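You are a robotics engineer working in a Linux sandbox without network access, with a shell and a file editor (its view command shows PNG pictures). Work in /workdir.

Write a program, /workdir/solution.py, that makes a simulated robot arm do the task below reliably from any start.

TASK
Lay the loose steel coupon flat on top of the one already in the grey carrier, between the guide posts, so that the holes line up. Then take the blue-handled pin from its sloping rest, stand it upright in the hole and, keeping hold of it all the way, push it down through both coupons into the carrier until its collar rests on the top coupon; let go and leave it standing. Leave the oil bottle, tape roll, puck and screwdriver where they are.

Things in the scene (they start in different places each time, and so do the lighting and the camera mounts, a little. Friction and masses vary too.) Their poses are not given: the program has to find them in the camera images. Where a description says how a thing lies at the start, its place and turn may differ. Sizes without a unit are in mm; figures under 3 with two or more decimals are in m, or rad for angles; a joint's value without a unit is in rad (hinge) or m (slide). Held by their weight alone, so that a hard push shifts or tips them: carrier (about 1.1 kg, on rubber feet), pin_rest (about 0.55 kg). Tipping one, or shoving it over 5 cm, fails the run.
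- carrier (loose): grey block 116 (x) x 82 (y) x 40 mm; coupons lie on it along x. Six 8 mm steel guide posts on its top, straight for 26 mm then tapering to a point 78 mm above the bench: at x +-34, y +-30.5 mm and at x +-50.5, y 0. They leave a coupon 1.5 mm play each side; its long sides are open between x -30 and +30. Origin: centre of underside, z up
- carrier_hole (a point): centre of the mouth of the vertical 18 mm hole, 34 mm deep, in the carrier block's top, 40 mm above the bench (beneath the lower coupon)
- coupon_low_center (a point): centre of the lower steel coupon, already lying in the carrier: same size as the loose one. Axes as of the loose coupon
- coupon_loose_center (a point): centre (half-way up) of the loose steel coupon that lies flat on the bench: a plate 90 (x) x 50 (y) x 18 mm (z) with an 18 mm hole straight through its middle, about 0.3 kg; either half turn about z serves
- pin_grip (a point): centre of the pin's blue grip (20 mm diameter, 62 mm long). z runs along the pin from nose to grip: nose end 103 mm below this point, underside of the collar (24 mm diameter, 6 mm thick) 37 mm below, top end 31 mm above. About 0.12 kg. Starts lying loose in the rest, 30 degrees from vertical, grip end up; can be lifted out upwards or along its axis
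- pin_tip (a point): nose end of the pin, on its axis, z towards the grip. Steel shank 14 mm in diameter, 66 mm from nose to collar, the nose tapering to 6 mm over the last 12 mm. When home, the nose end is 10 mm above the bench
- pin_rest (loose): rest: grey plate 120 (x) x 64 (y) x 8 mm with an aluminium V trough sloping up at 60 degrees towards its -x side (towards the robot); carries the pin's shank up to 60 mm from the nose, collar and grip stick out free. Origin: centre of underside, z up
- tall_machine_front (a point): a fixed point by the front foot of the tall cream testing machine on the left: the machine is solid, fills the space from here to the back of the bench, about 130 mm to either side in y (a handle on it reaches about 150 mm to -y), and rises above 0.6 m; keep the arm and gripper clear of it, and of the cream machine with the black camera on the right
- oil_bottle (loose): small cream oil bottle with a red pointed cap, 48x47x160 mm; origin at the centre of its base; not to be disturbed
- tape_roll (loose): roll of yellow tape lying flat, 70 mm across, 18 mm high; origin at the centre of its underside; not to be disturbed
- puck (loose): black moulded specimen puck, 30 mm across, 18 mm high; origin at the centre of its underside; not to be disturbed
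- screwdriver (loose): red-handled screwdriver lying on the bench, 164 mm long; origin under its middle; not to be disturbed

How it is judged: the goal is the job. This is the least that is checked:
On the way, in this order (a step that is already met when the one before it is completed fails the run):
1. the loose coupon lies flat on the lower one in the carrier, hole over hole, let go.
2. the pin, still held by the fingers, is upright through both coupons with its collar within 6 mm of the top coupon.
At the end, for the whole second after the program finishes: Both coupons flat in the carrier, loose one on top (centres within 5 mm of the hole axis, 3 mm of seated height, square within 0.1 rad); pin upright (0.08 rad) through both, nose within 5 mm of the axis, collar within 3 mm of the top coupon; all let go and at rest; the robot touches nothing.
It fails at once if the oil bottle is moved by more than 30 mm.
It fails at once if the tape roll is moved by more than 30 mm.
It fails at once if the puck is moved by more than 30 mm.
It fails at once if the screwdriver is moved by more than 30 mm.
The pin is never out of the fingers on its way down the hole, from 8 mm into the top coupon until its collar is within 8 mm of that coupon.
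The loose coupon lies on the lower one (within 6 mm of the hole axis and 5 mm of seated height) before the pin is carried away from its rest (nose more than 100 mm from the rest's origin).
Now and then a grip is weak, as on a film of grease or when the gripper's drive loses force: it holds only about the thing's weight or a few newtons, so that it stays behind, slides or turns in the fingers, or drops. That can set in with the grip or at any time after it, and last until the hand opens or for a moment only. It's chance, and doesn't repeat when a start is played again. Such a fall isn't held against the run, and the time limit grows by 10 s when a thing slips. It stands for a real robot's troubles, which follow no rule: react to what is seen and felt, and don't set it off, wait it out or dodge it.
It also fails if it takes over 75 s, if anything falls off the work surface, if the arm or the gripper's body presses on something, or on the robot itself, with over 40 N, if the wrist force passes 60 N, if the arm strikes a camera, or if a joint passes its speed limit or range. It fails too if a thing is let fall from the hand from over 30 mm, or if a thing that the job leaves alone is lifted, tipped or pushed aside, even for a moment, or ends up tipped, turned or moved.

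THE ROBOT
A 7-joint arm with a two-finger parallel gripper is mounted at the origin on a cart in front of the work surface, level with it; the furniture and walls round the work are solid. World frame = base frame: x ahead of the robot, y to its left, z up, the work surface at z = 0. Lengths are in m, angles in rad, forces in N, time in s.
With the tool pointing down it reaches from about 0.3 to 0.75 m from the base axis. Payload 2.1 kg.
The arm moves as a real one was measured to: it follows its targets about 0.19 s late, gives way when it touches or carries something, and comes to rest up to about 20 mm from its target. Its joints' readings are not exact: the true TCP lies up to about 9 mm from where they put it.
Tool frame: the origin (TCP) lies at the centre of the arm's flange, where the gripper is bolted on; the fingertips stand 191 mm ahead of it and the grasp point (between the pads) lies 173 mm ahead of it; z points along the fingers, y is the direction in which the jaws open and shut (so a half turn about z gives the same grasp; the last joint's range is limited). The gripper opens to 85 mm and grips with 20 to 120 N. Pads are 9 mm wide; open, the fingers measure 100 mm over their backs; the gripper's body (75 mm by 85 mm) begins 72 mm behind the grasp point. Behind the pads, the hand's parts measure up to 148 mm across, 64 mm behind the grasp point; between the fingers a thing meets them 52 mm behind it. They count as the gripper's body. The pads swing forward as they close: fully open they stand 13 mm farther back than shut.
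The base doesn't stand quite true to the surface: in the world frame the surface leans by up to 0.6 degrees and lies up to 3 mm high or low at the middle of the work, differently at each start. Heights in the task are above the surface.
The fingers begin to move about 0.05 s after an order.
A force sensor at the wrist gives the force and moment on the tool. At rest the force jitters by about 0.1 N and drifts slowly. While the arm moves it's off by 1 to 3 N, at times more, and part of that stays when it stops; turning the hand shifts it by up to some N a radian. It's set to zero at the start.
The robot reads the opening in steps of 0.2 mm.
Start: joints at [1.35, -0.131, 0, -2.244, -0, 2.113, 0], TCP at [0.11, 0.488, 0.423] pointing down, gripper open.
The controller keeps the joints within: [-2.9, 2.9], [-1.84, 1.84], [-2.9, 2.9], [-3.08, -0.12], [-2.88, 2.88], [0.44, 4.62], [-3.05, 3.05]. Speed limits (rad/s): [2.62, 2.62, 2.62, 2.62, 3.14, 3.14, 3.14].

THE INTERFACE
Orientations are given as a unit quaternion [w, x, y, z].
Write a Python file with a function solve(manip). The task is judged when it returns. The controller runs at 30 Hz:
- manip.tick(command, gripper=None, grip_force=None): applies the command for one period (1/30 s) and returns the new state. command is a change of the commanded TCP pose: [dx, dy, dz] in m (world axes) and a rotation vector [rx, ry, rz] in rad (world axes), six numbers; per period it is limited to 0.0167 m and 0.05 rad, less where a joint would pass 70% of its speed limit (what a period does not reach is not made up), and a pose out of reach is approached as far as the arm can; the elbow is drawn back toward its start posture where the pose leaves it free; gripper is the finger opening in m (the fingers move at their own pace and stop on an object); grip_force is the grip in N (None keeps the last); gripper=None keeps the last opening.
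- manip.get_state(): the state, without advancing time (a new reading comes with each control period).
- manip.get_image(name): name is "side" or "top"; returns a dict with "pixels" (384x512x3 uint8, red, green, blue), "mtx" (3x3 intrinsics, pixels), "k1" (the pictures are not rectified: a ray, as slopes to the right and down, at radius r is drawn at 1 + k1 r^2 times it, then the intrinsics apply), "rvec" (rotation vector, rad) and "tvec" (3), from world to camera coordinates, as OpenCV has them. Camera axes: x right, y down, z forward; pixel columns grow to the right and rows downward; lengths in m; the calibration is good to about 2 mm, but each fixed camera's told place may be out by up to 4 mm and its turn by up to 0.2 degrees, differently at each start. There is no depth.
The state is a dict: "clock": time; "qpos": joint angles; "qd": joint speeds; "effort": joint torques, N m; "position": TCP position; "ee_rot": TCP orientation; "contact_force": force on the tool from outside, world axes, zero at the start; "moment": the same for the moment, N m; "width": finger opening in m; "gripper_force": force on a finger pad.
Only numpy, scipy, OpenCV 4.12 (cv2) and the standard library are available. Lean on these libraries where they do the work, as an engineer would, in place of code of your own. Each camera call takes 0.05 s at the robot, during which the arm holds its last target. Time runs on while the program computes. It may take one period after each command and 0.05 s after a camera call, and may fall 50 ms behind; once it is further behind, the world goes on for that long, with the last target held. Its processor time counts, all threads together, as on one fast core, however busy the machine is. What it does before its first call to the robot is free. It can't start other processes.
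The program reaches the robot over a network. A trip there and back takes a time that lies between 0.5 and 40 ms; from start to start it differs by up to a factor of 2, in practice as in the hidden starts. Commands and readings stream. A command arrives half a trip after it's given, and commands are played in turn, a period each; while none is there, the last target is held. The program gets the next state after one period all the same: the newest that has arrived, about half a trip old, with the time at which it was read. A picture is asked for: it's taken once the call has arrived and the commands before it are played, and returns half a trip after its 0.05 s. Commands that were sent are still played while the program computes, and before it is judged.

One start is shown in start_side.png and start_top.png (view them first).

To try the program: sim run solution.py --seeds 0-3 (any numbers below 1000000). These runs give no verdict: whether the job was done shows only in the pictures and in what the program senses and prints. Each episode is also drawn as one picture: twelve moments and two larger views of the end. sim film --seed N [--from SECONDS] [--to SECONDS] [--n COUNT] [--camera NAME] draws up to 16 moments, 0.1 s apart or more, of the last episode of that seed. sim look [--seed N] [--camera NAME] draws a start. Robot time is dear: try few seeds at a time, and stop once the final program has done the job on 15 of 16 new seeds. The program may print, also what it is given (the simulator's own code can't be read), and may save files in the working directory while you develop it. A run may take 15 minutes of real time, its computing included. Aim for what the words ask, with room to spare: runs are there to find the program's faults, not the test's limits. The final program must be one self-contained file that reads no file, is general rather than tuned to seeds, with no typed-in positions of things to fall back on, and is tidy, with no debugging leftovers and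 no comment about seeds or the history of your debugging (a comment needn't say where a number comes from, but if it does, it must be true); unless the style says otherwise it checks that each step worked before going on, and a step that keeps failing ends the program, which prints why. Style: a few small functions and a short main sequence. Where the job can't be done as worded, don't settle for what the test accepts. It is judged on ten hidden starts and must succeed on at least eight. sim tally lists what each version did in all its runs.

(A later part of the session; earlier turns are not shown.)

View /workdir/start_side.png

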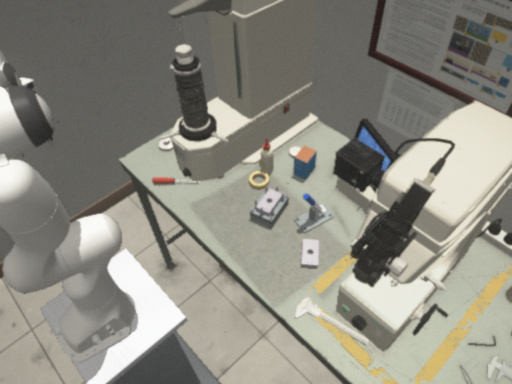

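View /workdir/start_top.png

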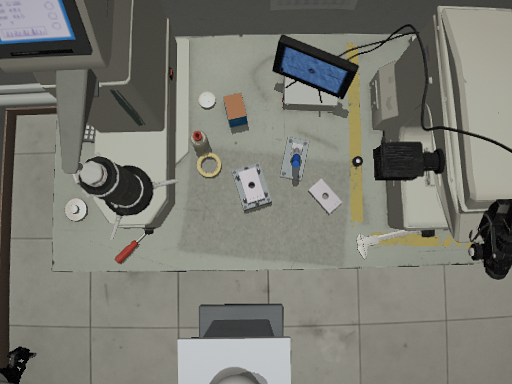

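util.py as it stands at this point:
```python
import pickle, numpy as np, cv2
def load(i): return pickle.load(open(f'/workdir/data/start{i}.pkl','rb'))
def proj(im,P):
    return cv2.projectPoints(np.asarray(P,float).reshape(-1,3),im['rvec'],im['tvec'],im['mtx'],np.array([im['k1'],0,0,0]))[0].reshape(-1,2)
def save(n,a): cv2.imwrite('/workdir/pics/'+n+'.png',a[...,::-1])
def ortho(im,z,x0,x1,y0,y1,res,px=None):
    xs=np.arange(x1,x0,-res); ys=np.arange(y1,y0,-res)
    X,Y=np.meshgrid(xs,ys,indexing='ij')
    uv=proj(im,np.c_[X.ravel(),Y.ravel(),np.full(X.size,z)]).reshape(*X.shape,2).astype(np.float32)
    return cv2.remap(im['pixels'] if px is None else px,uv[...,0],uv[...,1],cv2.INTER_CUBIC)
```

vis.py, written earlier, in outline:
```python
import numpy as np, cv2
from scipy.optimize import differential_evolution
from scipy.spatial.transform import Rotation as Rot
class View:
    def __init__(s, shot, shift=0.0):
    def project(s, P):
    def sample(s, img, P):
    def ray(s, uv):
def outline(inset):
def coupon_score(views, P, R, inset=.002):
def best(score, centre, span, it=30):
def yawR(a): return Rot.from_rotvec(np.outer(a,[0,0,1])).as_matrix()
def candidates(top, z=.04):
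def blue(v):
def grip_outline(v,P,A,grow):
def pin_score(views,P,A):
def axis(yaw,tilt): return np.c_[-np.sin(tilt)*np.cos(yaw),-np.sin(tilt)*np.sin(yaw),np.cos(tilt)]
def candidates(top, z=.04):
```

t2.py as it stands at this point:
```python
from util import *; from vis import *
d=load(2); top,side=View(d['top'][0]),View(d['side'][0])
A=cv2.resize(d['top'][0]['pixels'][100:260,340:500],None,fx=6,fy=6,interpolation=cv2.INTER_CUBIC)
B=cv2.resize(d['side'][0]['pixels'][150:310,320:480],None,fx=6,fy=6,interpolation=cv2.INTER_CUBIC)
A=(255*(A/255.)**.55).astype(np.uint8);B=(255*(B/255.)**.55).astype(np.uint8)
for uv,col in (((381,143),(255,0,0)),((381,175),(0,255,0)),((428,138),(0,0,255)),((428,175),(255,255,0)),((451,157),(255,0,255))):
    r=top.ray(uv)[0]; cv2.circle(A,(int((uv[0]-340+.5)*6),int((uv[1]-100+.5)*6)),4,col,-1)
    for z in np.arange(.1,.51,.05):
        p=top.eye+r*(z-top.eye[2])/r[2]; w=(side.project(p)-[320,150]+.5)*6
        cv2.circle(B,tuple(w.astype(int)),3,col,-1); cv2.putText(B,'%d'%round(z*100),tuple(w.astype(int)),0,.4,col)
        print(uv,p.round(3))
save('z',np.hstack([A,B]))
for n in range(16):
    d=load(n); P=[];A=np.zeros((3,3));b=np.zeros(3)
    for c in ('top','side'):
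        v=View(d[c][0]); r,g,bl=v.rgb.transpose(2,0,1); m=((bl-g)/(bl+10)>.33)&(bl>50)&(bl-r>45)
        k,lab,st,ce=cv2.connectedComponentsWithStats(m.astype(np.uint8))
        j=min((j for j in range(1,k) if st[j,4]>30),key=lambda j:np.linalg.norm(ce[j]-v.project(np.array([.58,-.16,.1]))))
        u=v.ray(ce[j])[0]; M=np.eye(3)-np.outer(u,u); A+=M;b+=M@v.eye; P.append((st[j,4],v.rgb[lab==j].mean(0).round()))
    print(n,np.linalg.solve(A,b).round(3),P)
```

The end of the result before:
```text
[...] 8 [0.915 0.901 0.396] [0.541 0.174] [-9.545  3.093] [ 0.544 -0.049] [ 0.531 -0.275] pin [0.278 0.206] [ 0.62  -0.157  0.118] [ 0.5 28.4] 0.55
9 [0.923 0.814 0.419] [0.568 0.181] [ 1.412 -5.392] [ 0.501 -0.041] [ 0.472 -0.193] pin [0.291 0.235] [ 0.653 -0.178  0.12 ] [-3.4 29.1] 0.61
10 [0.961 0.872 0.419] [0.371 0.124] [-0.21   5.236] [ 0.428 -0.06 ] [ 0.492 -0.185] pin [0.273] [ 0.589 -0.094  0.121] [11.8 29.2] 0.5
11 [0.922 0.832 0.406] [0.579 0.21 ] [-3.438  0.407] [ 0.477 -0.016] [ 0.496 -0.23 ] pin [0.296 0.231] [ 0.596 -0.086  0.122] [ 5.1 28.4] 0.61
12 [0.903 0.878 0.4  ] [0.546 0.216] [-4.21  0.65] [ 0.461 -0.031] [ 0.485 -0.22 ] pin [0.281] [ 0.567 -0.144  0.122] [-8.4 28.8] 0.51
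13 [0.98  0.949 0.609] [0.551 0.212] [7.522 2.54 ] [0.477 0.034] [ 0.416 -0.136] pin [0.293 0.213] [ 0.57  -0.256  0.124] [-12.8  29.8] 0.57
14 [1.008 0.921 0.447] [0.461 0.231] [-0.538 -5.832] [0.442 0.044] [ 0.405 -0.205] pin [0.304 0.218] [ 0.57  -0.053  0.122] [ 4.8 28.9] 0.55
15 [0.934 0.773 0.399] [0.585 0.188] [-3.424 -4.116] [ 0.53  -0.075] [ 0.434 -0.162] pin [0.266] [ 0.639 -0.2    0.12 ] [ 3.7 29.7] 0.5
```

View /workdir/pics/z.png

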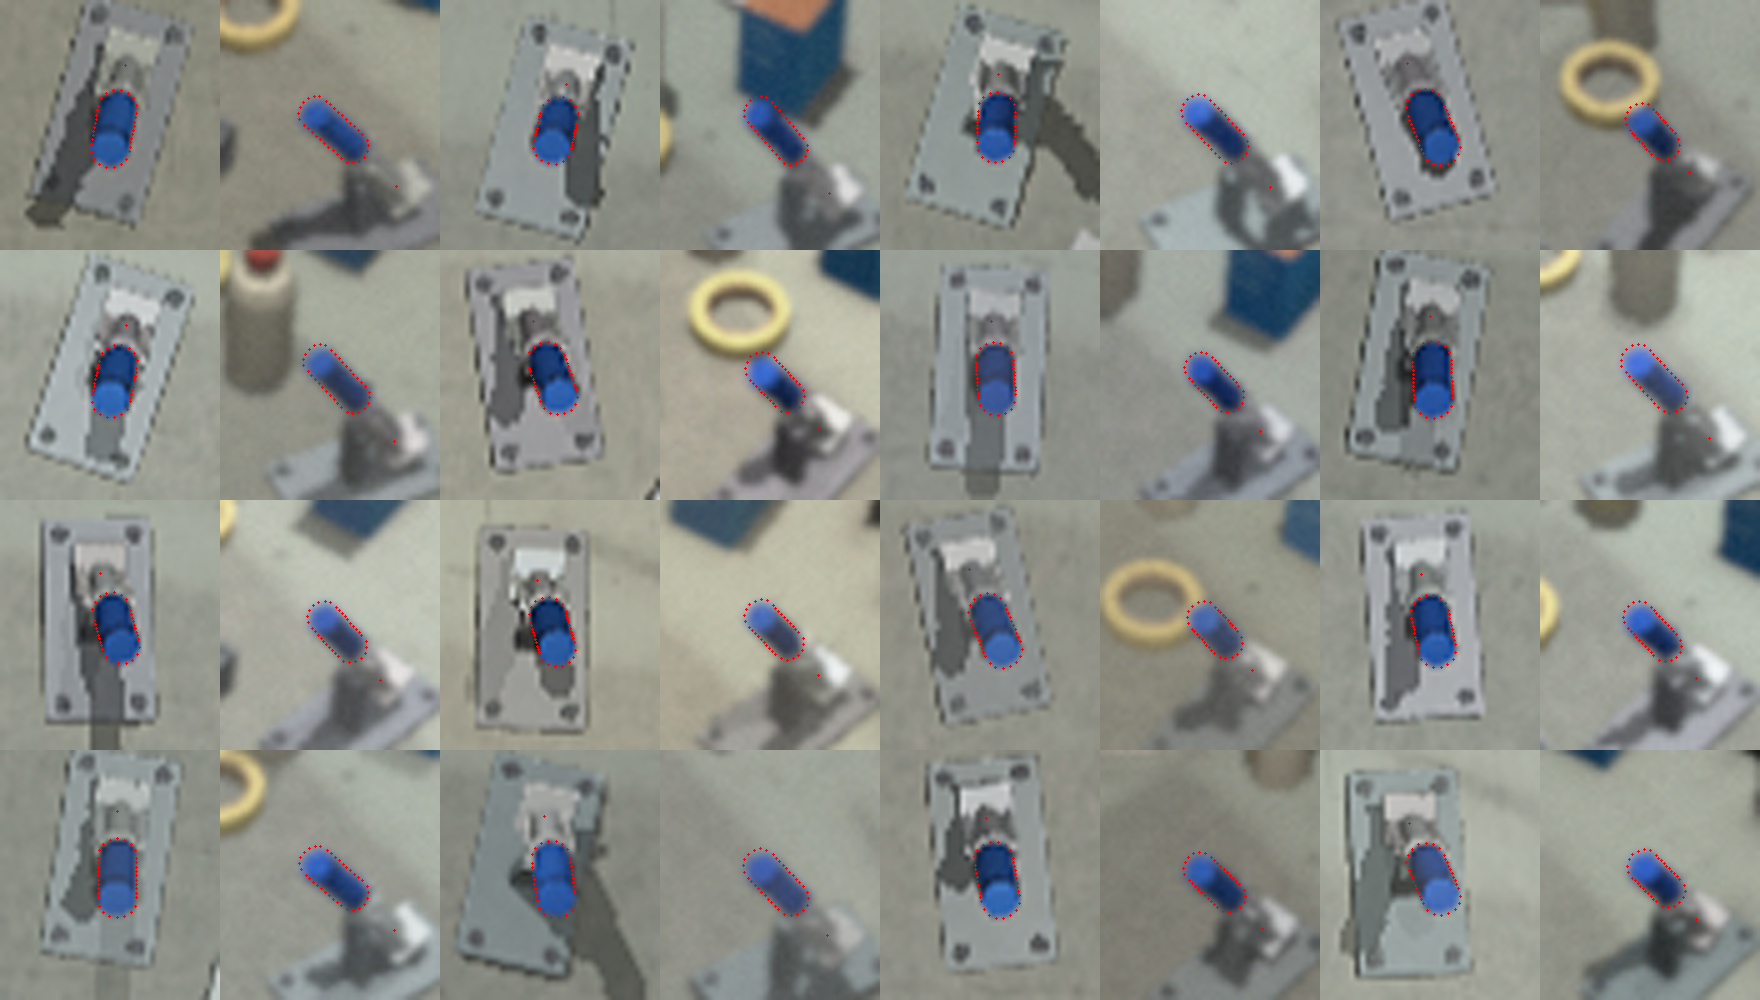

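```bash
cd /workdir; cat > t2.py <<'E'
from util import *; from vis import *
import itertools
lo,hi=[.535,-.40,.395],[.605,-.31,.465]
T=[]
for n in (2,5,9):
  d=load(n); row=[]
  for c,(u0,v0) in (('top',(360,120)),('side',(320,125))):
    v=View(d[c][0]); a=np.mean([k['pixels'] for k in d[c]],0)[v0:v0+75,u0:u0+100]
    a=(255*(cv2.resize(a,None,fx=8,fy=8,interpolation=cv2.INTER_CUBIC).clip(0,255)/255.)**.5).astype(np.uint8)
    C=np.array(list(itertools.product(*zip(lo,hi)))); w=((v.project(C)-[u0,v0]+.5)*8).astype(int)
    for i,j in itertools.combinations(range(8),2):
        if (C[i]!=C[j]).sum()==1: cv2.line(a,tuple(w[i]),tuple(w[j]),(255,0,0),1)
    row.append(a)
  T.append(np.hstack(row))
save('z',np.vstack(T))
E
python3 t2.py
cat > kin.py <<'E'
import numpy as np
from scipy.spatial.transform import Rotation as Rot
DH=[(0,.333,0),(0,0,-np.pi/2),(0,.316,np.pi/2),(.0825,0,np.pi/2),(-.0825,.384,-np.pi/2),(0,0,np.pi/2),(.088,0,np.pi/2)]
def frames(q):
    T=np.eye(4);F=[]
    for (a,d,al),t in zip(DH,q):
        ca,sa,c,s=np.cos(al),np.sin(al),np.cos(t),np.sin(t)
        T=T@np.array([[c,-s,0,a],[s*ca,c*ca,-sa,-d*sa],[s*sa,c*sa,ca,d*ca],[0,0,0,1]]);F.append(T)
    E=np.eye(4);E[2,3]=.107;F.append(T@E);return F
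def jac(q):
    F=frames(q);p=F[-1][:3,3]
    return np.array([np.r_[np.cross(f[:3,2],p-f[:3,3]),f[:3,2]] for f in F[:7]]).T
Q0=np.array([1.35,-.131,0,-2.244,0,2.113,0])
E
python3 -c "
from kin import *; import pickle
np.set_printoptions(suppress=True,linewidth=200,precision=3)
L,I=pickle.load(open('data/ex1.pkl','rb'))
for k in range(0,750,15):
    s=L[k][2];q=s['qpos'];n=np.linalg.svd(jac(q))[2][-1]; n*=np.sign(n[2]); v=(L[k+5][2]['qpos']-q)*6
    print(k,q,n,'v %.3f  all %.3f noq1 %.3f'%(n@v,n@(Q0-q),n[1:]@(Q0-q)[1:]),np.abs(frames(q)[-1][:3,3]-s['position']).max().round(4))
"
```

View /workdir/pics/z.png

```text
0 [ 1.35  -0.128  0.    -2.245  0.     2.113 -0.   ] [-0.711 -0.     0.691  0.     0.103 -0.    -0.079] v -0.001  all -0.000 noq1 -0.000 0.0
15 [ 1.331 -0.155 -0.037 -2.293 -0.     2.113  0.015] [-0.709  0.004  0.688 -0.     0.123  0.    -0.095] v 0.039  all 0.013 noq1 0.027 0.0
30 [ 1.142 -0.37  -0.152 -2.527 -0.051  2.127  0.085] [-0.673  0.037  0.647 -0.003  0.276  0.012 -0.223] v 0.110  all -0.001 noq1 0.140 0.0
45 [ 0.912 -0.485 -0.243 -2.645 -0.113  2.146  0.106] [-0.636  0.071  0.62  -0.008  0.351  0.033 -0.284] v 0.119  all -0.037 noq1 0.242 0.0
60 [ 0.785 -0.511 -0.245 -2.69  -0.141  2.182  0.129] [-0.62   0.073  0.615 -0.011  0.374  0.043 -0.299] v 0.212  all -0.088 noq1 0.262 0.0
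75 [ 0.453 -0.561 -0.333 -2.786 -0.254  2.332  0.16 ] [-0.564  0.097  0.592 -0.021  0.449  0.079 -0.337] v 0.177  all -0.128 noq1 0.378 0.0
90 [ 0.213 -0.463 -0.411 -2.783 -0.278  2.525  0.177] [-0.544  0.098  0.596 -0.023  0.469  0.072 -0.336] v 0.113  all -0.194 noq1 0.425 0.0
105 [ 0.151 -0.351 -0.411 -2.771 -0.261  2.666  0.17 ] [-0.553  0.076  0.618 -0.021  0.45   0.054 -0.319] v 0.306  all -0.261 noq1 0.401 0.0
120 [ 0.217 -0.045 -0.503 -2.775  0.287  3.031 -0.339] [-0.666  0.02   0.707  0.01   0.192 -0.012 -0.141] v 0.875  all -0.487 noq1 0.267 0.0
135 [ 0.115  0.108 -0.318 -2.677  0.837  3.085 -0.814] [-0.673 -0.037  0.63  -0.044 -0.302  0.062  0.231] v 0.246  all -0.260 noq1 0.570 0.0
150 [ 0.028  0.109 -0.233 -2.676  0.835  3.093 -0.814] [-0.672 -0.03   0.628 -0.044 -0.304  0.06   0.234] v 0.210  all -0.369 noq1 0.520 0.0
165 [-0.048  0.109 -0.165 -2.676  0.808  3.097 -0.814] [-0.67  -0.025  0.624 -0.044 -0.313  0.058  0.241] v 0.174  all -0.455 noq1 0.481 0.0
180 [-0.111  0.109 -0.109 -2.676  0.779  3.1   -0.803] [-0.668 -0.02   0.619 -0.045 -0.323  0.056  0.249] v 0.173  all -0.526 noq1 0.449 0.0
195 [-0.167  0.109 -0.058 -2.676  0.75   3.102 -0.781] [-0.665 -0.017  0.613 -0.045 -0.333  0.054  0.258] v 0.144  all -0.590 noq1 0.418 0.0
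210 [-0.211  0.109 -0.019 -2.676  0.716  3.104 -0.754] [-0.661 -0.014  0.605 -0.045 -0.346  0.052  0.268] v 0.133  all -0.638 noq1 0.394 0.0
225 [-0.248  0.109  0.013 -2.676  0.678  3.105 -0.722] [-0.657 -0.011  0.597 -0.044 -0.36   0.049  0.278] v 0.120  all -0.678 noq1 0.372 0.0
240 [-0.28   0.109  0.04  -2.676  0.642  3.106 -0.691] [-0.653 -0.009  0.589 -0.044 -0.373  0.047  0.288] v 0.110  all -0.713 noq1 0.351 0.0
255 [-0.319  0.11   0.076 -2.676  0.629  3.107 -0.683] [-0.651 -0.007  0.586 -0.044 -0.379  0.046  0.293] v 0.103  all -0.756 noq1 0.330 0.0
270 [-0.355  0.11   0.109 -2.681  0.62   3.112 -0.678] [-0.647 -0.005  0.579 -0.045 -0.39   0.046  0.302] v 0.100  all -0.783 noq1 0.319 0.0
285 [-0.386  0.11   0.138 -2.685  0.615  3.116 -0.676] [-0.643 -0.003  0.572 -0.045 -0.4    0.046  0.309] v 0.070  all -0.805 noq1 0.311 0.0
300 [-0.4    0.11   0.154 -2.689  0.594  3.12  -0.653] [-0.636 -0.002  0.561 -0.046 -0.416  0.044  0.322] v 0.063  all -0.807 noq1 0.306 0.0
315 [-0.411  0.11   0.168 -2.693  0.574  3.125 -0.631] [-0.629 -0.001  0.55  -0.046 -0.432  0.043  0.335] v 0.057  all -0.805 noq1 0.302 0.0
330 [-0.432  0.11   0.185 -2.695  0.563  3.126 -0.622] [-0.625 -0.     0.544 -0.046 -0.439  0.043  0.341] v 0.049  all -0.819 noq1 0.295 0.0
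345 [-0.454  0.11   0.201 -2.695  0.556  3.126 -0.622] [-0.624  0.001  0.542 -0.046 -0.442  0.042  0.343] v 0.042  all -0.839 noq1 0.287 0.0
360 [-0.475  0.11   0.215 -2.695  0.55   3.126 -0.622] [-0.623  0.002  0.54  -0.046 -0.444  0.042  0.344] v 0.045  all -0.858 noq1 0.279 0.0
375 [-0.479  0.11   0.217 -2.695  0.534  3.126 -0.611] [-0.62   0.002  0.536 -0.045 -0.45   0.041  0.348] v 0.045  all -0.860 noq1 0.275 0.0
390 [-0.481  0.11   0.217 -2.695  0.519  3.126 -0.598] [-0.618  0.002  0.532 -0.044 -0.455  0.04   0.352] v 0.029  all -0.861 noq1 0.270 0.0
405 [-0.481  0.11   0.217 -2.695  0.513  3.126 -0.592] [-0.617  0.002  0.53  -0.044 -0.458  0.039  0.354] v 0.002  all -0.861 noq1 0.268 0.0
420 [-0.486  0.11   0.221 -2.695  0.513  3.126 -0.592] [-0.617  0.002  0.53  -0.044 -0.457  0.039  0.354] v 0.018  all -0.867 noq1 0.266 0.0
435 [-0.499  0.11   0.234 -2.695  0.513  3.126 -0.592] [-0.617  0.003  0.53  -0.044 -0.458  0.039  0.354] v 0.025  all -0.881 noq1 0.260 0.0
450 [-0.52   0.112  0.255 -2.698  0.513  3.131 -0.592] [-0.606  0.004  0.515 -0.046 -0.477  0.04   0.37 ] v 0.089  all -0.863 noq1 0.269 0.0
465 [-0.56   0.139  0.296 -2.698  0.513  3.158 -0.592] [-0.512  0.004  0.397 -0.058 -0.597  0.044  0.468] v 0.076  all -0.585 noq1 0.392 0.0
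480 [-0.599  0.165  0.33  -2.698  0.494  3.184 -0.59 ] [-0.388  0.002  0.251 -0.066 -0.693  0.041  0.548] v 0.145  all -0.248 noq1 0.508 0.0
495 [-0.625  0.194  0.344 -2.698  0.436  3.21  -0.551] [-0.247 -0.002  0.094 -0.064 -0.752  0.032  0.6  ] v 0.163  all 0.076 noq1 0.563 0.0
510 [-0.637  0.221  0.345 -2.698  0.372  3.236 -0.502] [ 0.126  0.007  0.035  0.057  0.771 -0.021 -0.621] v -0.158  all -0.313 noq1 -0.563 0.0
525 [-0.642  0.247  0.34  -2.698  0.312  3.261 -0.454] [ 0.032  0.012  0.132  0.049  0.768 -0.013 -0.624] v -0.152  all -0.472 noq1 -0.535 0.0
540 [-0.642  0.273  0.323 -2.698  0.253  3.283 -0.414] [-0.034  0.015  0.198  0.039  0.757 -0.007 -0.62 ] v -0.136  all -0.561 noq1 -0.492 0.0
555 [-0.639  0.281  0.308 -2.701  0.203  3.296 -0.375] [-0.071  0.016  0.234  0.032  0.748 -0.004 -0.616] v -0.126  all -0.584 noq1 -0.442 0.0
570 [-0.623  0.281  0.286 -2.706  0.161  3.308 -0.339] [-0.104  0.016  0.266  0.025  0.739 -0.002 -0.61 ] v -0.107  all -0.599 noq1 -0.395 0.0
585 [-0.616  0.281  0.27  -2.709  0.123  3.312 -0.307] [-0.118  0.015  0.28   0.019  0.734 -0.001 -0.607] v -0.084  all -0.580 noq1 -0.349 0.0
600 [-0.904  0.16   0.573 -2.707  0.199  3.187 -0.332] [-0.284  0.019  0.122 -0.029 -0.749  0.016  0.586] v -1.409  all -0.402 noq1 0.237 0.0
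615 [-0.92  -0.159  0.638 -2.695  0.483  2.888 -0.515] [-0.616 -0.062  0.664  0.029  0.336 -0.055 -0.243] v -0.194  all -2.054 noq1 -0.657 0.0
630 [-0.854 -0.14   0.651 -2.685  0.277  2.891 -0.243] [-0.613 -0.059  0.668  0.017  0.337 -0.03  -0.244] v -0.482  all -1.909 noq1 -0.558 0.0
645 [-0.815 -0.044  0.68  -2.619 -0.063  2.907  0.163] [-0.686 -0.025  0.708 -0.002  0.134  0.003 -0.098] v -0.288  all -1.943 noq1 -0.457 0.0
660 [-0.695 -0.034  0.555 -2.613 -0.078  2.908  0.175] [-0.694 -0.015  0.71  -0.001  0.096  0.002 -0.07 ] v -0.150  all -1.796 noq1 -0.375 0.0
675 [-0.656 -0.027  0.46  -2.629 -0.167  3.021  0.217] [-0.692 -0.01   0.71  -0.003  0.102  0.004 -0.076] v -0.283  all -1.686 noq1 -0.297 0.0
690 [-0.755  0.     0.345 -2.6   -1.087  3.2    0.953] [-0.707  0.     0.707  0.    -0.001 -0.     0.001] v -0.156  all -1.733 noq1 -0.245 0.0
705 [-0.796  0.065  0.35  -2.383 -2.101  3.211  1.95 ] [-0.694  0.007  0.685 -0.038  0.132 -0.038 -0.169] v 0.221  all -1.088 noq1 0.402 0.0
720 [-0.882  0.088  0.439 -2.354 -2.159  3.211  2.017] [-0.677  0.014  0.66  -0.054  0.195 -0.05  -0.248] v 0.145  all -0.833 noq1 0.678 0.0
735 [-0.933  0.089  0.489 -2.354 -2.159  3.211  2.017] [-0.675  0.018  0.658 -0.056  0.2   -0.051 -0.255] v 0.102  all -0.871 noq1 0.671 0.0
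```

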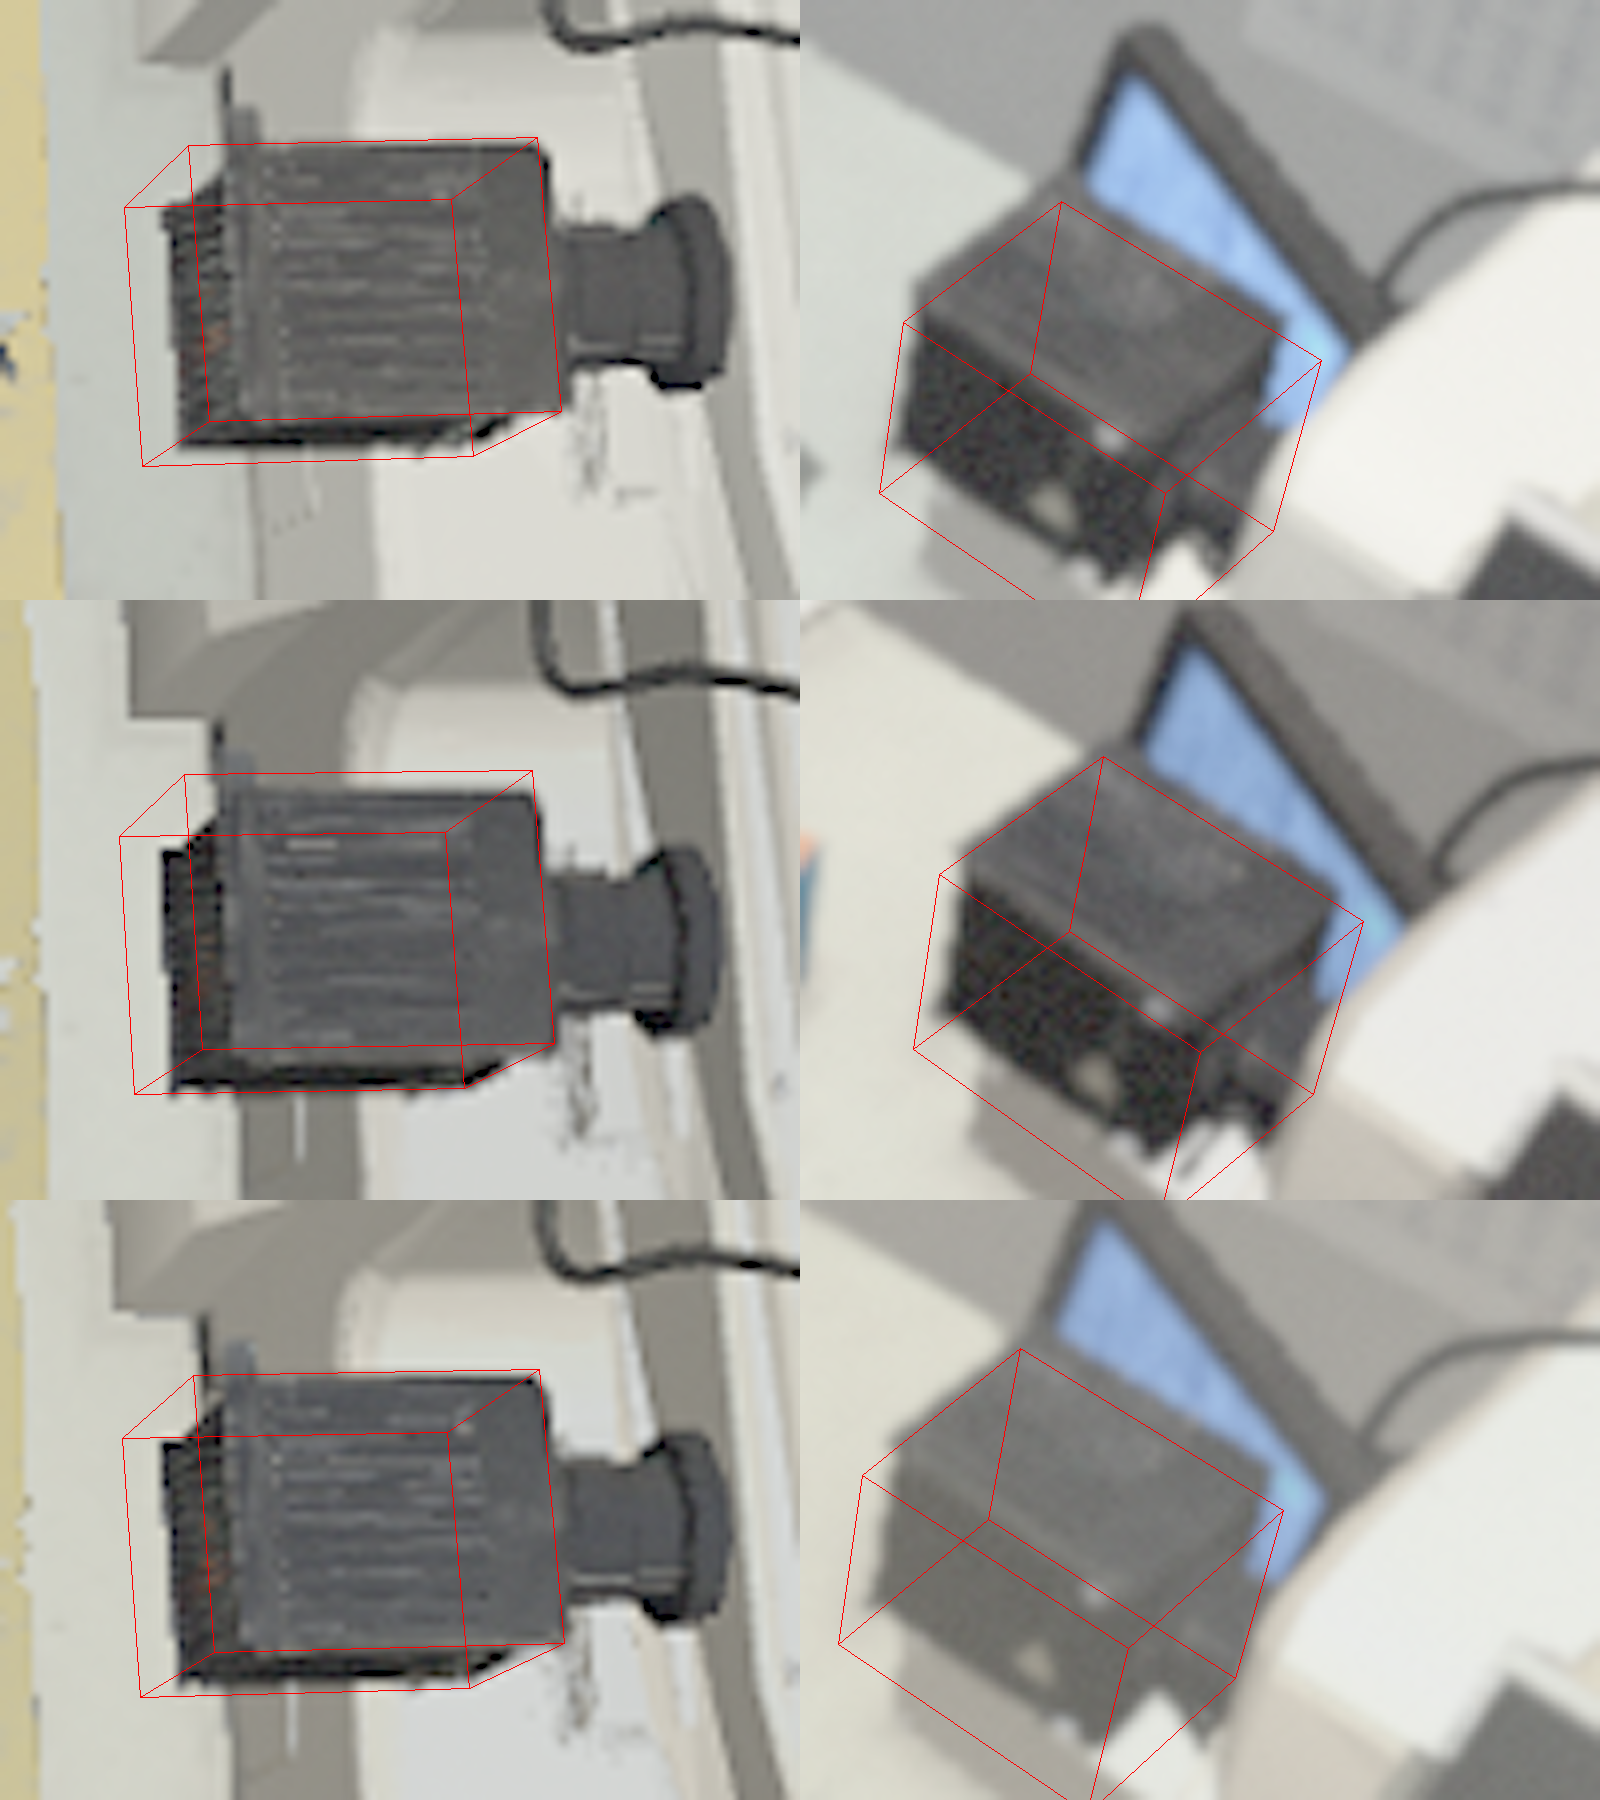

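```bash
cd /workdir; cat > solution.py <<'E'
"""Stack the loose coupon in the carrier, then push the pin home through both coupons.

Parts are found by fitting their outlines to the pictures. All positions are in the top
camera's idea of the world; the side camera and the arm are brought to agree with it
along the way. The "hand" frame has its origin between the pads, z towards the wrist and
y across the jaws. A coupon's position is the centre of its top face, the pin's is the
centre of its grip.
"""
from collections import deque

import cv2
import numpy as np
from scipy.optimize import differential_evolution
from scipy.spatial.transform import Rotation as Rot

DT = 1 / 30
UP = np.array([0.0, 0.0, 1.0])
FLANGE_TO_PADS = 0.173
OPEN = 0.085
COUPON_WIDTH, COUPON_THICK = 0.050, 0.018
LOWER_TOP, STACK_TOP, POST_TOP = 0.058, 0.076, 0.078
GRIP_RADIUS, GRIP_HALF, GRIP_TO_COLLAR, GRIP_TO_NOSE = 0.010, 0.031, 0.037, 0.103
PARK = np.array([0.32, 0.19, 0.19])      # hand out of both cameras' way
SEARCH_X, SEARCH_Y = (0.30, 0.80), (-0.42, 0.20)      # the bench between the machines
TRIES = 3


class StepFailed(Exception):
    pass


def require(condition, why):
    if not condition:
        raise StepFailed(why)


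def unit(v):
    return v / (np.linalg.norm(v, axis=-1, keepdims=True) + 1e-12)


def turn(axes, *angles):
    """Rotation(s) from Euler angles given as numbers or as arrays."""
    return Rot.from_euler(axes, np.stack(np.broadcast_arrays(*angles), -1))


def heading(rot):
    return rot.as_euler("ZYX")[0]


def maximise(score, centre, span, rounds=40):
    """Best parameters within centre +- span, and their score; score takes rows of them."""
    centre = np.asarray(centre, float)
    best = differential_evolution(
        lambda x: -score(x.T), np.c_[centre - span, centre + span], x0=centre, maxiter=rounds,
        mutation=(0.4, 0.8), recombination=0.9, tol=1e-4, vectorized=True,
        updating="deferred", polish=False, rng=0)
    return best.x, -best.fun


# ---------------------------------------------------------------- seeing

class View:
    """One picture with its camera, whose place is corrected by `shift`."""

    def __init__(self, shot, shift=0.0):
        self.rot = cv2.Rodrigues(np.asarray(shot["rvec"], float))[0]
        self.eye = shift - self.rot.T @ np.ravel(shot["tvec"])
        self.mtx, self.k1 = np.asarray(shot["mtx"], float), shot["k1"]
        red, green, blue = np.float32(shot["pixels"]).transpose(2, 0, 1)
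        self.light = np.log((red + green + blue) / 3 + 10)
        self.blue = (blue - np.maximum(red, green)) / (blue + 25)

    def project(self, points):
        cam = (points - self.eye) @ self.rot.T
        slope = cam[..., :2] / cam[..., 2:]
        slope *= 1 + self.k1 * (slope[..., :1] ** 2 + slope[..., 1:] ** 2)
        return slope * np.diag(self.mtx)[:2] + self.mtx[:2, 2]

    def sample(self, image, points):
        return cv2.remap(image, np.float32(self.project(points)), None, cv2.INTER_LINEAR)

    def slide(self, point, z):
        """The place(s) at height z on the line of sight through `point`."""
        return self.eye + np.multiply.outer((z - self.eye[2]) / (point[2] - self.eye[2]), point - self.eye)


def bench_grid(z, step=0.002):
    x, y = np.meshgrid(np.arange(*SEARCH_X, step), np.arange(*SEARCH_Y, step), indexing="ij")
    return np.dstack([x, y, np.full(x.shape, z)])


def coupon_outline(inset):
    """Points round a coupon's top face and its hole, `inset` into the metal."""
    along, across = np.linspace(-0.042, 0.042, 19), np.linspace(-0.022, 0.022, 11)
    ring = np.linspace(0, 2 * np.pi, 14, endpoint=False)
    edges = [np.c_[along, np.full(19, s * (0.025 - inset))] for s in (-1, 1)]
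    edges += [np.c_[np.full(11, s * (0.045 - inset)), across] for s in (-1, 1)]
    edges.append((0.009 + inset) * np.c_[np.cos(ring), np.sin(ring)])
    return np.pad(np.vstack(edges), ((0, 0), (0, 1)))


COUPON_IN, COUPON_OUT = coupon_outline(0.002), coupon_outline(-0.002)


def coupon_score(view, places, rots):
    """How much lighter the picture is just inside each supposed top face than outside it."""
    axes = np.swapaxes(rots.as_matrix(), -1, -2)
    inner, outer = (view.sample(view.light, places[:, None] + rim @ axes) for rim in (COUPON_IN, COUPON_OUT))
    return np.tanh((inner - outer) / 0.3).mean(1)


def spot_coupons(top, z=0.045, step=0.002):
    """The two most coupon-like shapes in the top picture, as (place at height z, yaw)."""
    grid = bench_grid(z, step)
    light = cv2.GaussianBlur(top.sample(top.light, grid), None, 0.8)
    slopes = np.tanh(np.array(np.gradient(light)) / 0.08)
    yaws = np.arange(-np.pi / 2, np.pi / 2, np.pi / 30)
    match = np.zeros((len(yaws), *light.shape))
    for layer, yaw in zip(match, yaws):
        cells = np.rint(turn("z", yaw).apply(coupon_outline(0))[:, :2] / step).astype(int) + 30
        for slope, inward in zip(slopes, turn("z", yaw).apply(unit(COUPON_IN - COUPON_OUT)).T):
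            kernel = np.zeros((61, 61), np.float32)
            kernel[tuple(cells.T)] = inward
            layer += cv2.filter2D(slope, -1, kernel)
    found = []
    for _ in range(2):
        k, i, j = np.unravel_index(match.argmax(), match.shape)
        found.append((grid[i, j], yaws[k]))
        match[:, np.linalg.norm(grid - grid[i, j], axis=2) < 0.03] = -np.inf
    return found


def survey_start(top, side):
    """Tell the two coupons apart by their heights, and line the side camera up on them.

    Returns the lower coupon's pose, the loose one's, and the side camera's shift.
    """
    spots = []
    for place, yaw in spot_coupons(top):
        fit, score = maximise(lambda x: coupon_score(top, x[:, :3], turn("z", x[:, 3])),
                              [*place, yaw], [0.005, 0.005, 0, 0.1])
        require(score > 0.4, "two coupons are not to be seen")
        spots.append((fit[:3], turn("z", fit[3])))
    options = []
    for order in (spots, spots[::-1]):
        poses = [(top.slide(place, z), rot) for (place, rot), z in zip(order, (LOWER_TOP, COUPON_THICK))]
        shift, score = maximise(lambda x: sum(coupon_score(side, place - x, rot) for place, rot in poses),
                                np.zeros(3), [0.02, 0.02, 0])
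        options.append((score, *poses, shift))
    return max(options, key=lambda option: option[0])[1:]


def find_loose_coupon(top, side, carrier):
    """Pose of the loose coupon wherever it has come to lie, be it tilted or on the carrier."""
    options = []
    for spot, yaw in spot_coupons(top):
        def pose(x):
            return top.slide(spot, x[..., 0]) + x[..., 1:3] @ np.eye(2, 3), turn("ZYX", *x.T[3:])
        fit, score = maximise(lambda x: sum(coupon_score(view, *pose(x)) for view in (top, side)),
                              [0.06, 0, 0, yaw, 0, 0], [0.05, 0.006, 0.006, 0.15, 0.5, 0.5], 90)
        place, rot = pose(fit)
        if np.linalg.norm(place - carrier) > COUPON_THICK / 2:
            options.append((score, place, rot))
    score, place, rot = max(options, key=lambda option: option[0], default=(0, None, None))
    require(score > 0.65, "the loose coupon is not to be seen")
    return place, rot


def grip_outline(view, places, axes, grow):
    """Points round the silhouette of the pin's grip, `grow` outside it, for each pose."""
    sight = unit(places - view.eye)
    cos = np.sum(axes * sight, 1, keepdims=True)
    along = unit(axes - cos * sight)
    half, cos = GRIP_HALF * np.sqrt(1 - cos ** 2), abs(cos)
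    arc, run = np.linspace(-1.2, 1.2, 7), np.linspace(-0.9, 0.9, 10)
    stretch = grow / np.hypot(np.cos(arc), cos * np.sin(arc))
    cap_u = half + (GRIP_RADIUS * cos + stretch) * np.cos(arc)
    cap_v = (GRIP_RADIUS + stretch * cos) * np.sin(arc)
    flank = np.full((len(places), len(run)), GRIP_RADIUS + grow)
    u, v = np.hstack([cap_u, -cap_u, half * run, half * run]), np.hstack([cap_v, cap_v, flank, -flank])
    return places[:, None] + u[..., None] * along[:, None] + v[..., None] * np.cross(sight, along)[:, None]


def pin_score(view, places, axes):
    """How much bluer the picture is just inside each supposed grip than outside it."""
    inner, outer = (view.sample(view.blue, grip_outline(view, places, axes, grow)) for grow in (-0.0025, 0.0025))
    return np.tanh((inner - outer) / 0.3).mean(1)


def find_pin(top, side):
    """Position and axis (nose to grip) of the pin."""
    grid = bench_grid(0.07)
    _, _, stats, centres = cv2.connectedComponentsWithStats(np.uint8(top.sample(top.blue, grid) > 0.2))
    options = []
    for area, (col, row) in zip(stats[:, cv2.CC_STAT_AREA], centres):
        if 40 < area < 450:
            def pose(x):
                place = top.slide(grid[round(row), round(col)], x[..., 0]) + x[..., 1:3] @ np.eye(2, 3)
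                return place, turn("xy", *x.T[3:]).apply(UP)
            fit, score = maximise(lambda x: sum(pin_score(view, *pose(x)) for view in (top, side)),
                                  [0.08, 0, 0, 0, 0], [0.075, 0.006, 0.006, 1.6, 1.6], 80)
            options.append((score, *pose(fit)))
    score, place, axis = max(options, key=lambda option: option[0], default=(0, None, None))
    print("pin", [round(o[0], 2) for o in options], place, axis)
    require(score > 0.9, "the pin is not to be seen")
    return place, axis


# ---------------------------------------------------------------- moving

class Robot:
    """Steers the hand along a reference pose, integrating away sag and joint friction."""

    def __init__(self, manip):
        self.manip = manip
        self.state = manip.get_state()
        self.side_shift = np.zeros(3)       # correction to the side camera's place
        self.offset = np.zeros(3)           # true hand position less the arm's reading
        self.goal, self.goal_rot = self.due, self.due_rot = self.pose()
        self.forces = deque([np.zeros(3)], maxlen=4)

    def pose(self):
        rot = Rot.from_quat(self.state["ee_rot"], scalar_first=True) * turn("x", np.pi)
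        return self.state["position"] + self.offset - FLANGE_TO_PADS * rot.apply(UP), rot

    def correct(self, error):
        """Take in that the hand is really `error` away from where it was believed to be."""
        self.offset, self.goal, self.due = self.offset + error, self.goal + error, self.due + error

    def force(self):
        return np.mean(self.forces, 0)

    def look(self, name):
        return View(self.manip.get_image(name), self.side_shift if name == "side" else 0.0)

    def step(self, goal, goal_rot, servo=(1, 1, 1), **jaws):
        """One period. `due` is where the lagging arm should have got to by now."""
        place, rot = self.pose()
        shift = goal - self.goal + np.clip(4 * (self.due - place), -0.03, 0.03) * servo * DT
        spin = (goal_rot * self.goal_rot.inv()).as_rotvec()
        spin += np.clip(3 * (self.due_rot * rot.inv()).as_rotvec(), -0.08, 0.08) * DT
        self.due = self.due + 0.17 * (self.goal - self.due)
        self.due_rot = Rot.from_rotvec(0.17 * (self.goal_rot * self.due_rot.inv()).as_rotvec()) * self.due_rot
        lever = FLANGE_TO_PADS * self.goal_rot.apply(UP)
        self.goal, self.goal_rot = goal, goal_rot
        self.state = self.manip.tick(np.r_[shift + Rot.from_rotvec(spin).apply(lever) - lever, spin], **jaws)
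        self.forces.append(self.state["contact_force"])

    def move(self, goal, rot=None, speed=0.25, within=None):
        """Go in a straight line; with `within`, wait until the hand is that close to the goal."""
        start, start_rot, calm = self.goal, self.goal_rot, self.force()
        spin = np.zeros(3) if rot is None else (rot * start_rot.inv()).as_rotvec()
        length = np.linalg.norm(goal - start)
        seconds = max(length / speed, np.sqrt(length / 0.15), np.linalg.norm(spin) / 0.8, 0.2)
        for u in np.linspace(0, 1, int(seconds / DT) + 2)[1:]:
            u = u * u * (3 - 2 * u)
            self.step(start + u * (goal - start), Rot.from_rotvec(u * spin) * start_rot)
            require(np.linalg.norm(self.force() - calm) < 25, "the hand ran into something")
        for _ in range(45 if within else 0):
            place, rot = self.pose()
            if np.linalg.norm(place - goal) < within and (rot * self.goal_rot.inv()).magnitude() < 8 * within:
                break
            self.step(self.goal, self.goal_rot)

    def rise(self, z, **how):
        self.move(np.r_[self.goal[:2], z], **how)

    def press(self, lowest, force, speed=0.025):
        """Go down, giving way sideways, until stopped by `force` or at height `lowest`."""
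        calm, heights = self.force(), deque(maxlen=8)
        for _ in range(int(8 / DT)):
            felt = self.force() - calm
            give = 0.003 * (felt[:2] - np.clip(felt[:2], -1.5, 1.5))
            self.step(self.goal + DT * np.r_[give, speed * np.clip(felt[2] / force - 1, -1, 1)],
                      self.goal_rot, servo=(1, 1, 0))
            heights.append(self.pose()[0][2])
            if heights[-1] < lowest or felt[2] > 0.7 * force and np.ptp(heights) < 0.0004:
                break
        return heights[-1]

    def jaws(self, width, force=None):
        """Work the fingers until they stand still, and return the opening."""
        widths = deque(maxlen=5)
        for count in range(45):
            self.step(self.goal, self.goal_rot, servo=(0, 0, 0), gripper=width, grip_force=force)
            widths.append(self.state["width"])
            if count > 7 and np.ptp(widths) < 0.0005:
                break
        return widths[-1]

    def check_hold(self, width, what):
        require(abs(self.state["width"] - width) < 0.005, f"the {what} is not in the fingers")


def clear_of_camera(place):
    """The nearest place from which the wrist can rise past the right machine's black camera."""
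    return np.r_[min(place[0], 0.46), place[1:]] if place[1] < -0.235 and place[2] < 0.08 else place


def park(robot):
    """Withdraw and return fresh top and side views."""
    robot.move(clear_of_camera(robot.goal))
    robot.rise(max(robot.goal[2], PARK[2]))
    robot.move(PARK, turn("z", 0.3), speed=0.3, within=0.04)
    return robot.look("top"), robot.look("side")


# ---------------------------------------------------------------- the coupon

def pick_coupon(robot, place, rot):
    """Grip the coupon across its width; on the bench, feel for the height first."""
    robot.jaws(OPEN)
    hover = place + 0.028 * UP
    robot.move(np.r_[clear_of_camera(hover)[:2], PARK[2]], rot, speed=0.3)
    robot.move(clear_of_camera(hover))
    robot.move(hover, within=0.003)
    if place[2] < 1.5 * COUPON_THICK:
        touched = robot.press(-0.02, 5)
        robot.correct((0.005 - touched) * UP)       # open fingertips stand 5 mm beyond the grasp point
        place = np.r_[place[:2], COUPON_THICK]
    robot.move(place - 0.001 * UP, within=0.0015)
    robot.jaws(0.0, 80)
    robot.check_hold(COUPON_WIDTH, "coupon")
    depth = place[2] - robot.pose()[0][2]
    robot.move(hover)
    robot.move(clear_of_camera(hover))
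    robot.check_hold(COUPON_WIDTH, "coupon")
    return depth


def sight_coupon(robot, carrier, yaw, depth):
    """Show the held coupon to the side camera over the carrier and return its pose in the hand.

    Two turns of the wrist tell the arm's own error from the coupon's place in the fingers.
    """
    height = POST_TOP + COUPON_THICK + 0.018
    robot.rise(height)
    looks = []
    for angle in (yaw + 0.7, yaw):
        robot.move(np.r_[carrier[:2], height], turn("z", angle), speed=0.18, within=0.003)
        robot.check_hold(COUPON_WIDTH, "coupon")
        looks.append((robot.look("side"), *robot.pose()))

    def score(x):
        error, grip = x[:, :2] @ np.eye(2, 3), np.outer(x[:, 2], [1, 0, 0]) + depth * UP
        return sum(coupon_score(view, place + error + rot.apply(grip), rot * turn("y", x[:, 3]))
                   for view, place, rot in looks)
    fit, quality = maximise(score, np.zeros(4), [0.018, 0.018, 0.018, 0.3], 60)
    print("held coupon", fit, quality, depth)
    require(quality > 0.3, "the coupon has turned in the fingers")
    robot.correct(np.r_[fit[:2], 0])
    return np.array([fit[2], 0, depth]), turn("y", fit[3])


def lay_coupon(robot, carrier, yaw, grip, grip_rot):
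    """Lower the coupon between the posts, let go, and return where the arm has it lying."""
    rot = turn("z", yaw) * grip_rot.inv()
    seat = np.r_[carrier[:2], STACK_TOP] - rot.apply(grip)
    robot.move(seat + 0.03 * UP, rot, within=0.001)
    short = robot.press(seat[2] - 0.008, 8) - seat[2]
    print("coupon short", short, robot.pose()[0] - seat)
    robot.check_hold(COUPON_WIDTH, "coupon")
    require(short < 0.006, "the coupon is caught on the posts")
    place, rot = robot.pose()
    robot.jaws(0.07)
    return place + rot.apply(grip)


def stack_coupon(robot, lower, loose):
    carrier, yaw = lower[0], heading(lower[1])
    depth = pick_coupon(robot, *loose)
    laid = lay_coupon(robot, carrier, yaw, *sight_coupon(robot, carrier, yaw, depth))
    views = park(robot)
    place, rot = find_loose_coupon(*views, carrier)
    print("stack", place - carrier, rot.as_euler("ZYX") - [yaw, 0, 0], place - laid, robot.offset)
    place[2] = STACK_TOP
    robot.correct(place - laid)
    return place, views


# ---------------------------------------------------------------- the pin

def pin_grasp(place, axis):
    """Hand orientation for the pin: near upright, with the pads lying across the grip."""
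    back = unit(np.array([-0.05, max(0.0, -0.19 - place[1]) / 0.3, 1.0]))
    across = unit(np.cross(axis, back))
    return Rot.from_matrix(np.c_[np.cross(across, back), across, back])


def pick_pin(robot, place, axis):
    rot = pin_grasp(place, axis)
    grasp = place + 0.004 * axis
    robot.jaws(0.06)
    robot.move(grasp + 0.075 * rot.apply(UP), rot, speed=0.3, within=0.01)
    robot.move(grasp, speed=0.08, within=0.001)
    robot.jaws(0.0, 100)
    robot.check_hold(2 * GRIP_RADIUS, "pin")
    hand, rot = robot.pose()
    grip, held_axis = rot.inv().apply(place - hand), rot.inv().apply(axis)
    print("pin grip", grip, held_axis, robot.state["width"])
    robot.rise(0.22, speed=0.12)
    robot.check_hold(2 * GRIP_RADIUS, "pin")
    return grip * [1, 0, 1], np.arctan2(held_axis[0], held_axis[2])


def aim_pin(robot, hole, grip, tilt, gap, yaw=-0.35, **how):
    """Stand the held pin upright with its nose `gap` above the hole."""
    rot = turn("ZY", yaw, -tilt)
    robot.move(hole + (gap + GRIP_TO_NOSE) * UP - rot.apply(grip), rot, **how)


def sight_pin(robot, grip, tilt):
    view, (hand, rot) = robot.look("side"), robot.pose()
    fit, quality = maximise(lambda x: pin_score(view, hand + rot.apply(x[:, :3]), (rot * turn("y", x[:, 3])).apply(UP)),
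                            [*grip, tilt], [0.015, 0, 0.025, 0.5], 50)
    print("held pin", fit - [*grip, tilt], quality)
    return fit[:3], fit[3]


def insert_pin(robot, hole, views):
    grip, tilt = pick_pin(robot, *find_pin(*views))
    aim_pin(robot, hole, grip, tilt, 0.035, speed=0.15, within=0.003)
    sight_pin(robot, grip, tilt)
    aim_pin(robot, hole, grip, tilt, 0.01, within=0.001)
    sight_pin(robot, grip, tilt)
    home = robot.goal - (0.01 + GRIP_TO_NOSE - GRIP_TO_COLLAR) * UP
    short = robot.press(home[2] - 0.01, 8) - home[2]
    print("pin short", short, robot.pose()[0] - home)
    sight_pin(robot, grip, tilt)
    robot.jaws(0.06)
    place, axis = find_pin(*park(robot))
    print("end", place - hole)


def solve(manip):
    robot = Robot(manip)
    try:
        lower, loose, robot.side_shift = survey_start(robot.look("top"), robot.look("side"))
        robot.move(PARK, turn("z", 0.5), speed=0.3)
        hole, views = stack_coupon(robot, lower, loose)
        insert_pin(robot, hole, views)
    except StepFailed as failure:
        print("Giving up:", failure)
E
cat > wrap.txt <<'E'

_solve = solve
def solve(manip):
    import pickle, time, sys, builtins
    np.set_printoptions(suppress=True, precision=4, linewidth=200)
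    log = {'t': [], 'im': []}
    class M:
        def get_state(s): return manip.get_state()
        def tick(s, c, **k):
            r = sys._getframe(1).f_locals['self']
            k = HOOK(r, k) if 'HOOK' in globals() else k
            st = manip.tick(c, **k)
            log['t'].append((st, r.goal - r.offset, r.goal_rot.as_quat(), sys._getframe(2).f_code.co_name + '/' + sys._getframe(3).f_code.co_name, np.array(c)))
            return st
        def get_image(s, n):
            im = manip.get_image(n); r = sys._getframe(1).f_locals['self']
            log['im'].append((n, im, r.state, r.offset, r.side_shift, sys._getframe(2).f_code.co_name)); return im
    globals()['print'] = lambda *a: builtins.print('%.1f' % manip.get_state()['clock'], *a)
    try: _solve(M())
    finally: pickle.dump(log, open('/workdir/data/new_%d.pkl' % time.time_ns(), 'wb'))
E
cat > dev.sh <<'E'
#!/bin/bash
# usage: dev.sh seed... ; one run per seed, log kept as data/run<seed>.pkl
cat solution.py wrap.txt $HOOKFILE > dev.py
for s in "$@"; do sim run dev.py --seeds $s | grep -v '^1 run'; mv data/new_*.pkl data/run$s$TAG.pkl; done
E
chmod +x dev.sh
cat > t3.py <<'E'
from util import *; from solution import *; import time
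np.set_printoptions(suppress=True,linewidth=200,precision=3)
for n in range(16):
    d=load(n); t=time.time(); top=View(d['top'][0]); lo,ls,sh=survey_start(top,View(d['side'][0])); side=View(d['side'][0],sh); t1=time.time()
    p,r=find_loose_coupon(top,side,lo[0]); t2=time.time(); q,a=find_pin(top,side)
    print(n,(p-ls[0])*1e3,np.degrees((r*ls[1].inv()).as_rotvec()),np.degrees([heading(lo[1]),heading(ls[1]),np.arccos(a[2])]),np.array([t1-t,t2-t1,time.time()-t2]))
E
python3 t3.py
```

```text
pin [np.float64(1.54), np.float64(0.96)] [ 0.563 -0.13   0.121] [-0.461  0.135  0.877]
Traceback (most recent call last):
  File "/workdir/t3.py", line 6, in <module>
    print(n,(p-ls[0])*1e3,np.degrees((r*ls[1].inv()).as_rotvec()),np.degrees([heading(lo[1]),heading(ls[1]),np.arccos(a[2])]),np.array([t1-t,t2-t1,time.time()-t2]))
                                                                  ~~~~~~~~~~^^^^^^^^^^^^^^^^^^^^^^^^^^^^^^^^^^^^^^^^^^^^^^^^^
ValueError: setting an array element with a sequence. The requested array has an inhomogeneous shape after 1 dimensions. The detected shape was (3,) + inhomogeneous part.
```

```bash
cd /workdir; python3 - <<'E'
s=open('solution.py').read()
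s=s.replace("Rot.from_euler(axes, np.stack(np.broadcast_arrays(*angles), -1))","Rot.from_euler(axes, np.squeeze(np.transpose(np.broadcast_arrays(*angles))))")
open('solution.py','w').write(s)
E
python3 t3.py | sed 's/np.float64//g'
```

```text
pin [(1.54), (0.96)] [ 0.563 -0.13   0.121] [-0.461  0.135  0.877]
0 [-0.165 -0.186  0.395] [ 0.913 -0.456  0.707] [16.036  5.729 28.708] [0.492 0.727 0.263]
pin [(1.4), (0.92)] [ 0.663 -0.116  0.121] [-0.46   0.106  0.881]
1 [ 0.083  0.034 -0.389] [ 4.943 -0.365  0.278] [-16.613  10.066  28.199] [0.435 0.669 0.281]
pin [(1.48), (0.89)] [ 0.599 -0.219  0.122] [-0.466  0.127  0.875]
2 [ 0.104 -0.009 -0.37 ] [ 3.95  -0.617 -0.074] [-14.3   -30.767  28.915] [0.507 0.677 0.308]
pin [(1.5), (0.96)] [ 0.566 -0.07   0.124] [-0.488 -0.135  0.863]
3 [-0.423  0.393  1.027] [ 2.855 -1.528  0.1  ] [ 2.671 -5.919 30.384] [0.456 0.713 0.308]
pin [(1.39), (1.15)] [ 0.601 -0.165  0.122] [-0.456  0.165  0.875]
4 [ 0.222  0.265 -0.163] [ 2.396 -0.714  0.097] [-14.43  -1.86  29.01] [0.451 0.673 0.296]
pin [(1.56), (0.97)] [ 0.585 -0.12   0.125] [-0.477 -0.063  0.877]
5 [ 0.036 -0.093 -0.793] [ 4.107 -1.957 -0.011] [ -7.161 -30.121  28.741] [0.501 0.621 0.292]
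pin [(1.34)] [ 0.627 -0.113  0.122] [-0.489  0.01   0.872]
6 [-0.502 -0.077  0.226] [ 2.066 -2.185 -0.105] [-4.041  0.037 29.295] [0.495 0.724 0.131]
pin [(1.47), (1.0)] [ 0.572 -0.171  0.122] [-0.485  0.079  0.871]
7 [-0.157 -0.018 -0.291] [3.646 0.366 0.123] [-9.873 36.159 29.443] [0.469 0.622 0.284]
pin [(1.38), (0.84)] [ 0.619 -0.157  0.12 ] [-0.485 -0.016  0.874]
8 [-0.104  0.074  1.101] [ 0.307 -0.884  0.339] [ 9.268 16.916 29.05 ] [0.473 0.723 0.277]
pin [(1.41), (0.96)] [ 0.652 -0.178  0.122] [-0.494  0.014  0.869]
9 [-0.048 -0.004  0.592] [ 4.139 -2.261 -0.079] [ 9.774 -9.213 29.646] [0.501 0.608 0.323]
pin [(1.4)] [ 0.589 -0.094  0.121] [-0.475 -0.1    0.874]
10 [-0.059 -0.253 -0.458] [ 1.596 -0.567  0.107] [-12.274  15.921  29.049] [0.46  0.737 0.134]
pin [(1.46), (1.0)] [ 0.596 -0.086  0.123] [-0.495 -0.057  0.867]
11 [-0.075 -0.093  1.105] [ 2.558 -1.851  0.217] [-11.21  -14.27   29.875] [0.504 0.618 0.319]
pin [(1.45)] [ 0.567 -0.144  0.122] [-0.477  0.066  0.876]
12 [-0.195  0.071  0.005] [ 2.801 -1.867 -0.287] [ -8.582 -15.155  28.795] [0.471 0.618 0.123]
pin [(1.46), (0.91)] [ 0.57  -0.256  0.124] [-0.493  0.095  0.865]
13 [ 0.032  0.139 -0.207] [ 4.396 -3.26   0.179] [-16.426  -8.191  30.172] [0.44  0.659 0.276]
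pin [(1.5), (0.96)] [ 0.569 -0.053  0.123] [-0.484 -0.041  0.874]
14 [-0.225  0.138  1.448] [0.688 0.122 0.111] [12.102 22.215 29.086] [0.479 0.636 0.284]
pin [(1.4)] [ 0.638 -0.2    0.122] [-0.506 -0.041  0.862]
15 [-0.226  0.051  0.381] [ 2.41  -1.076 -0.069] [-15.361 -15.631  30.498] [0.441 0.659 0.146]
```

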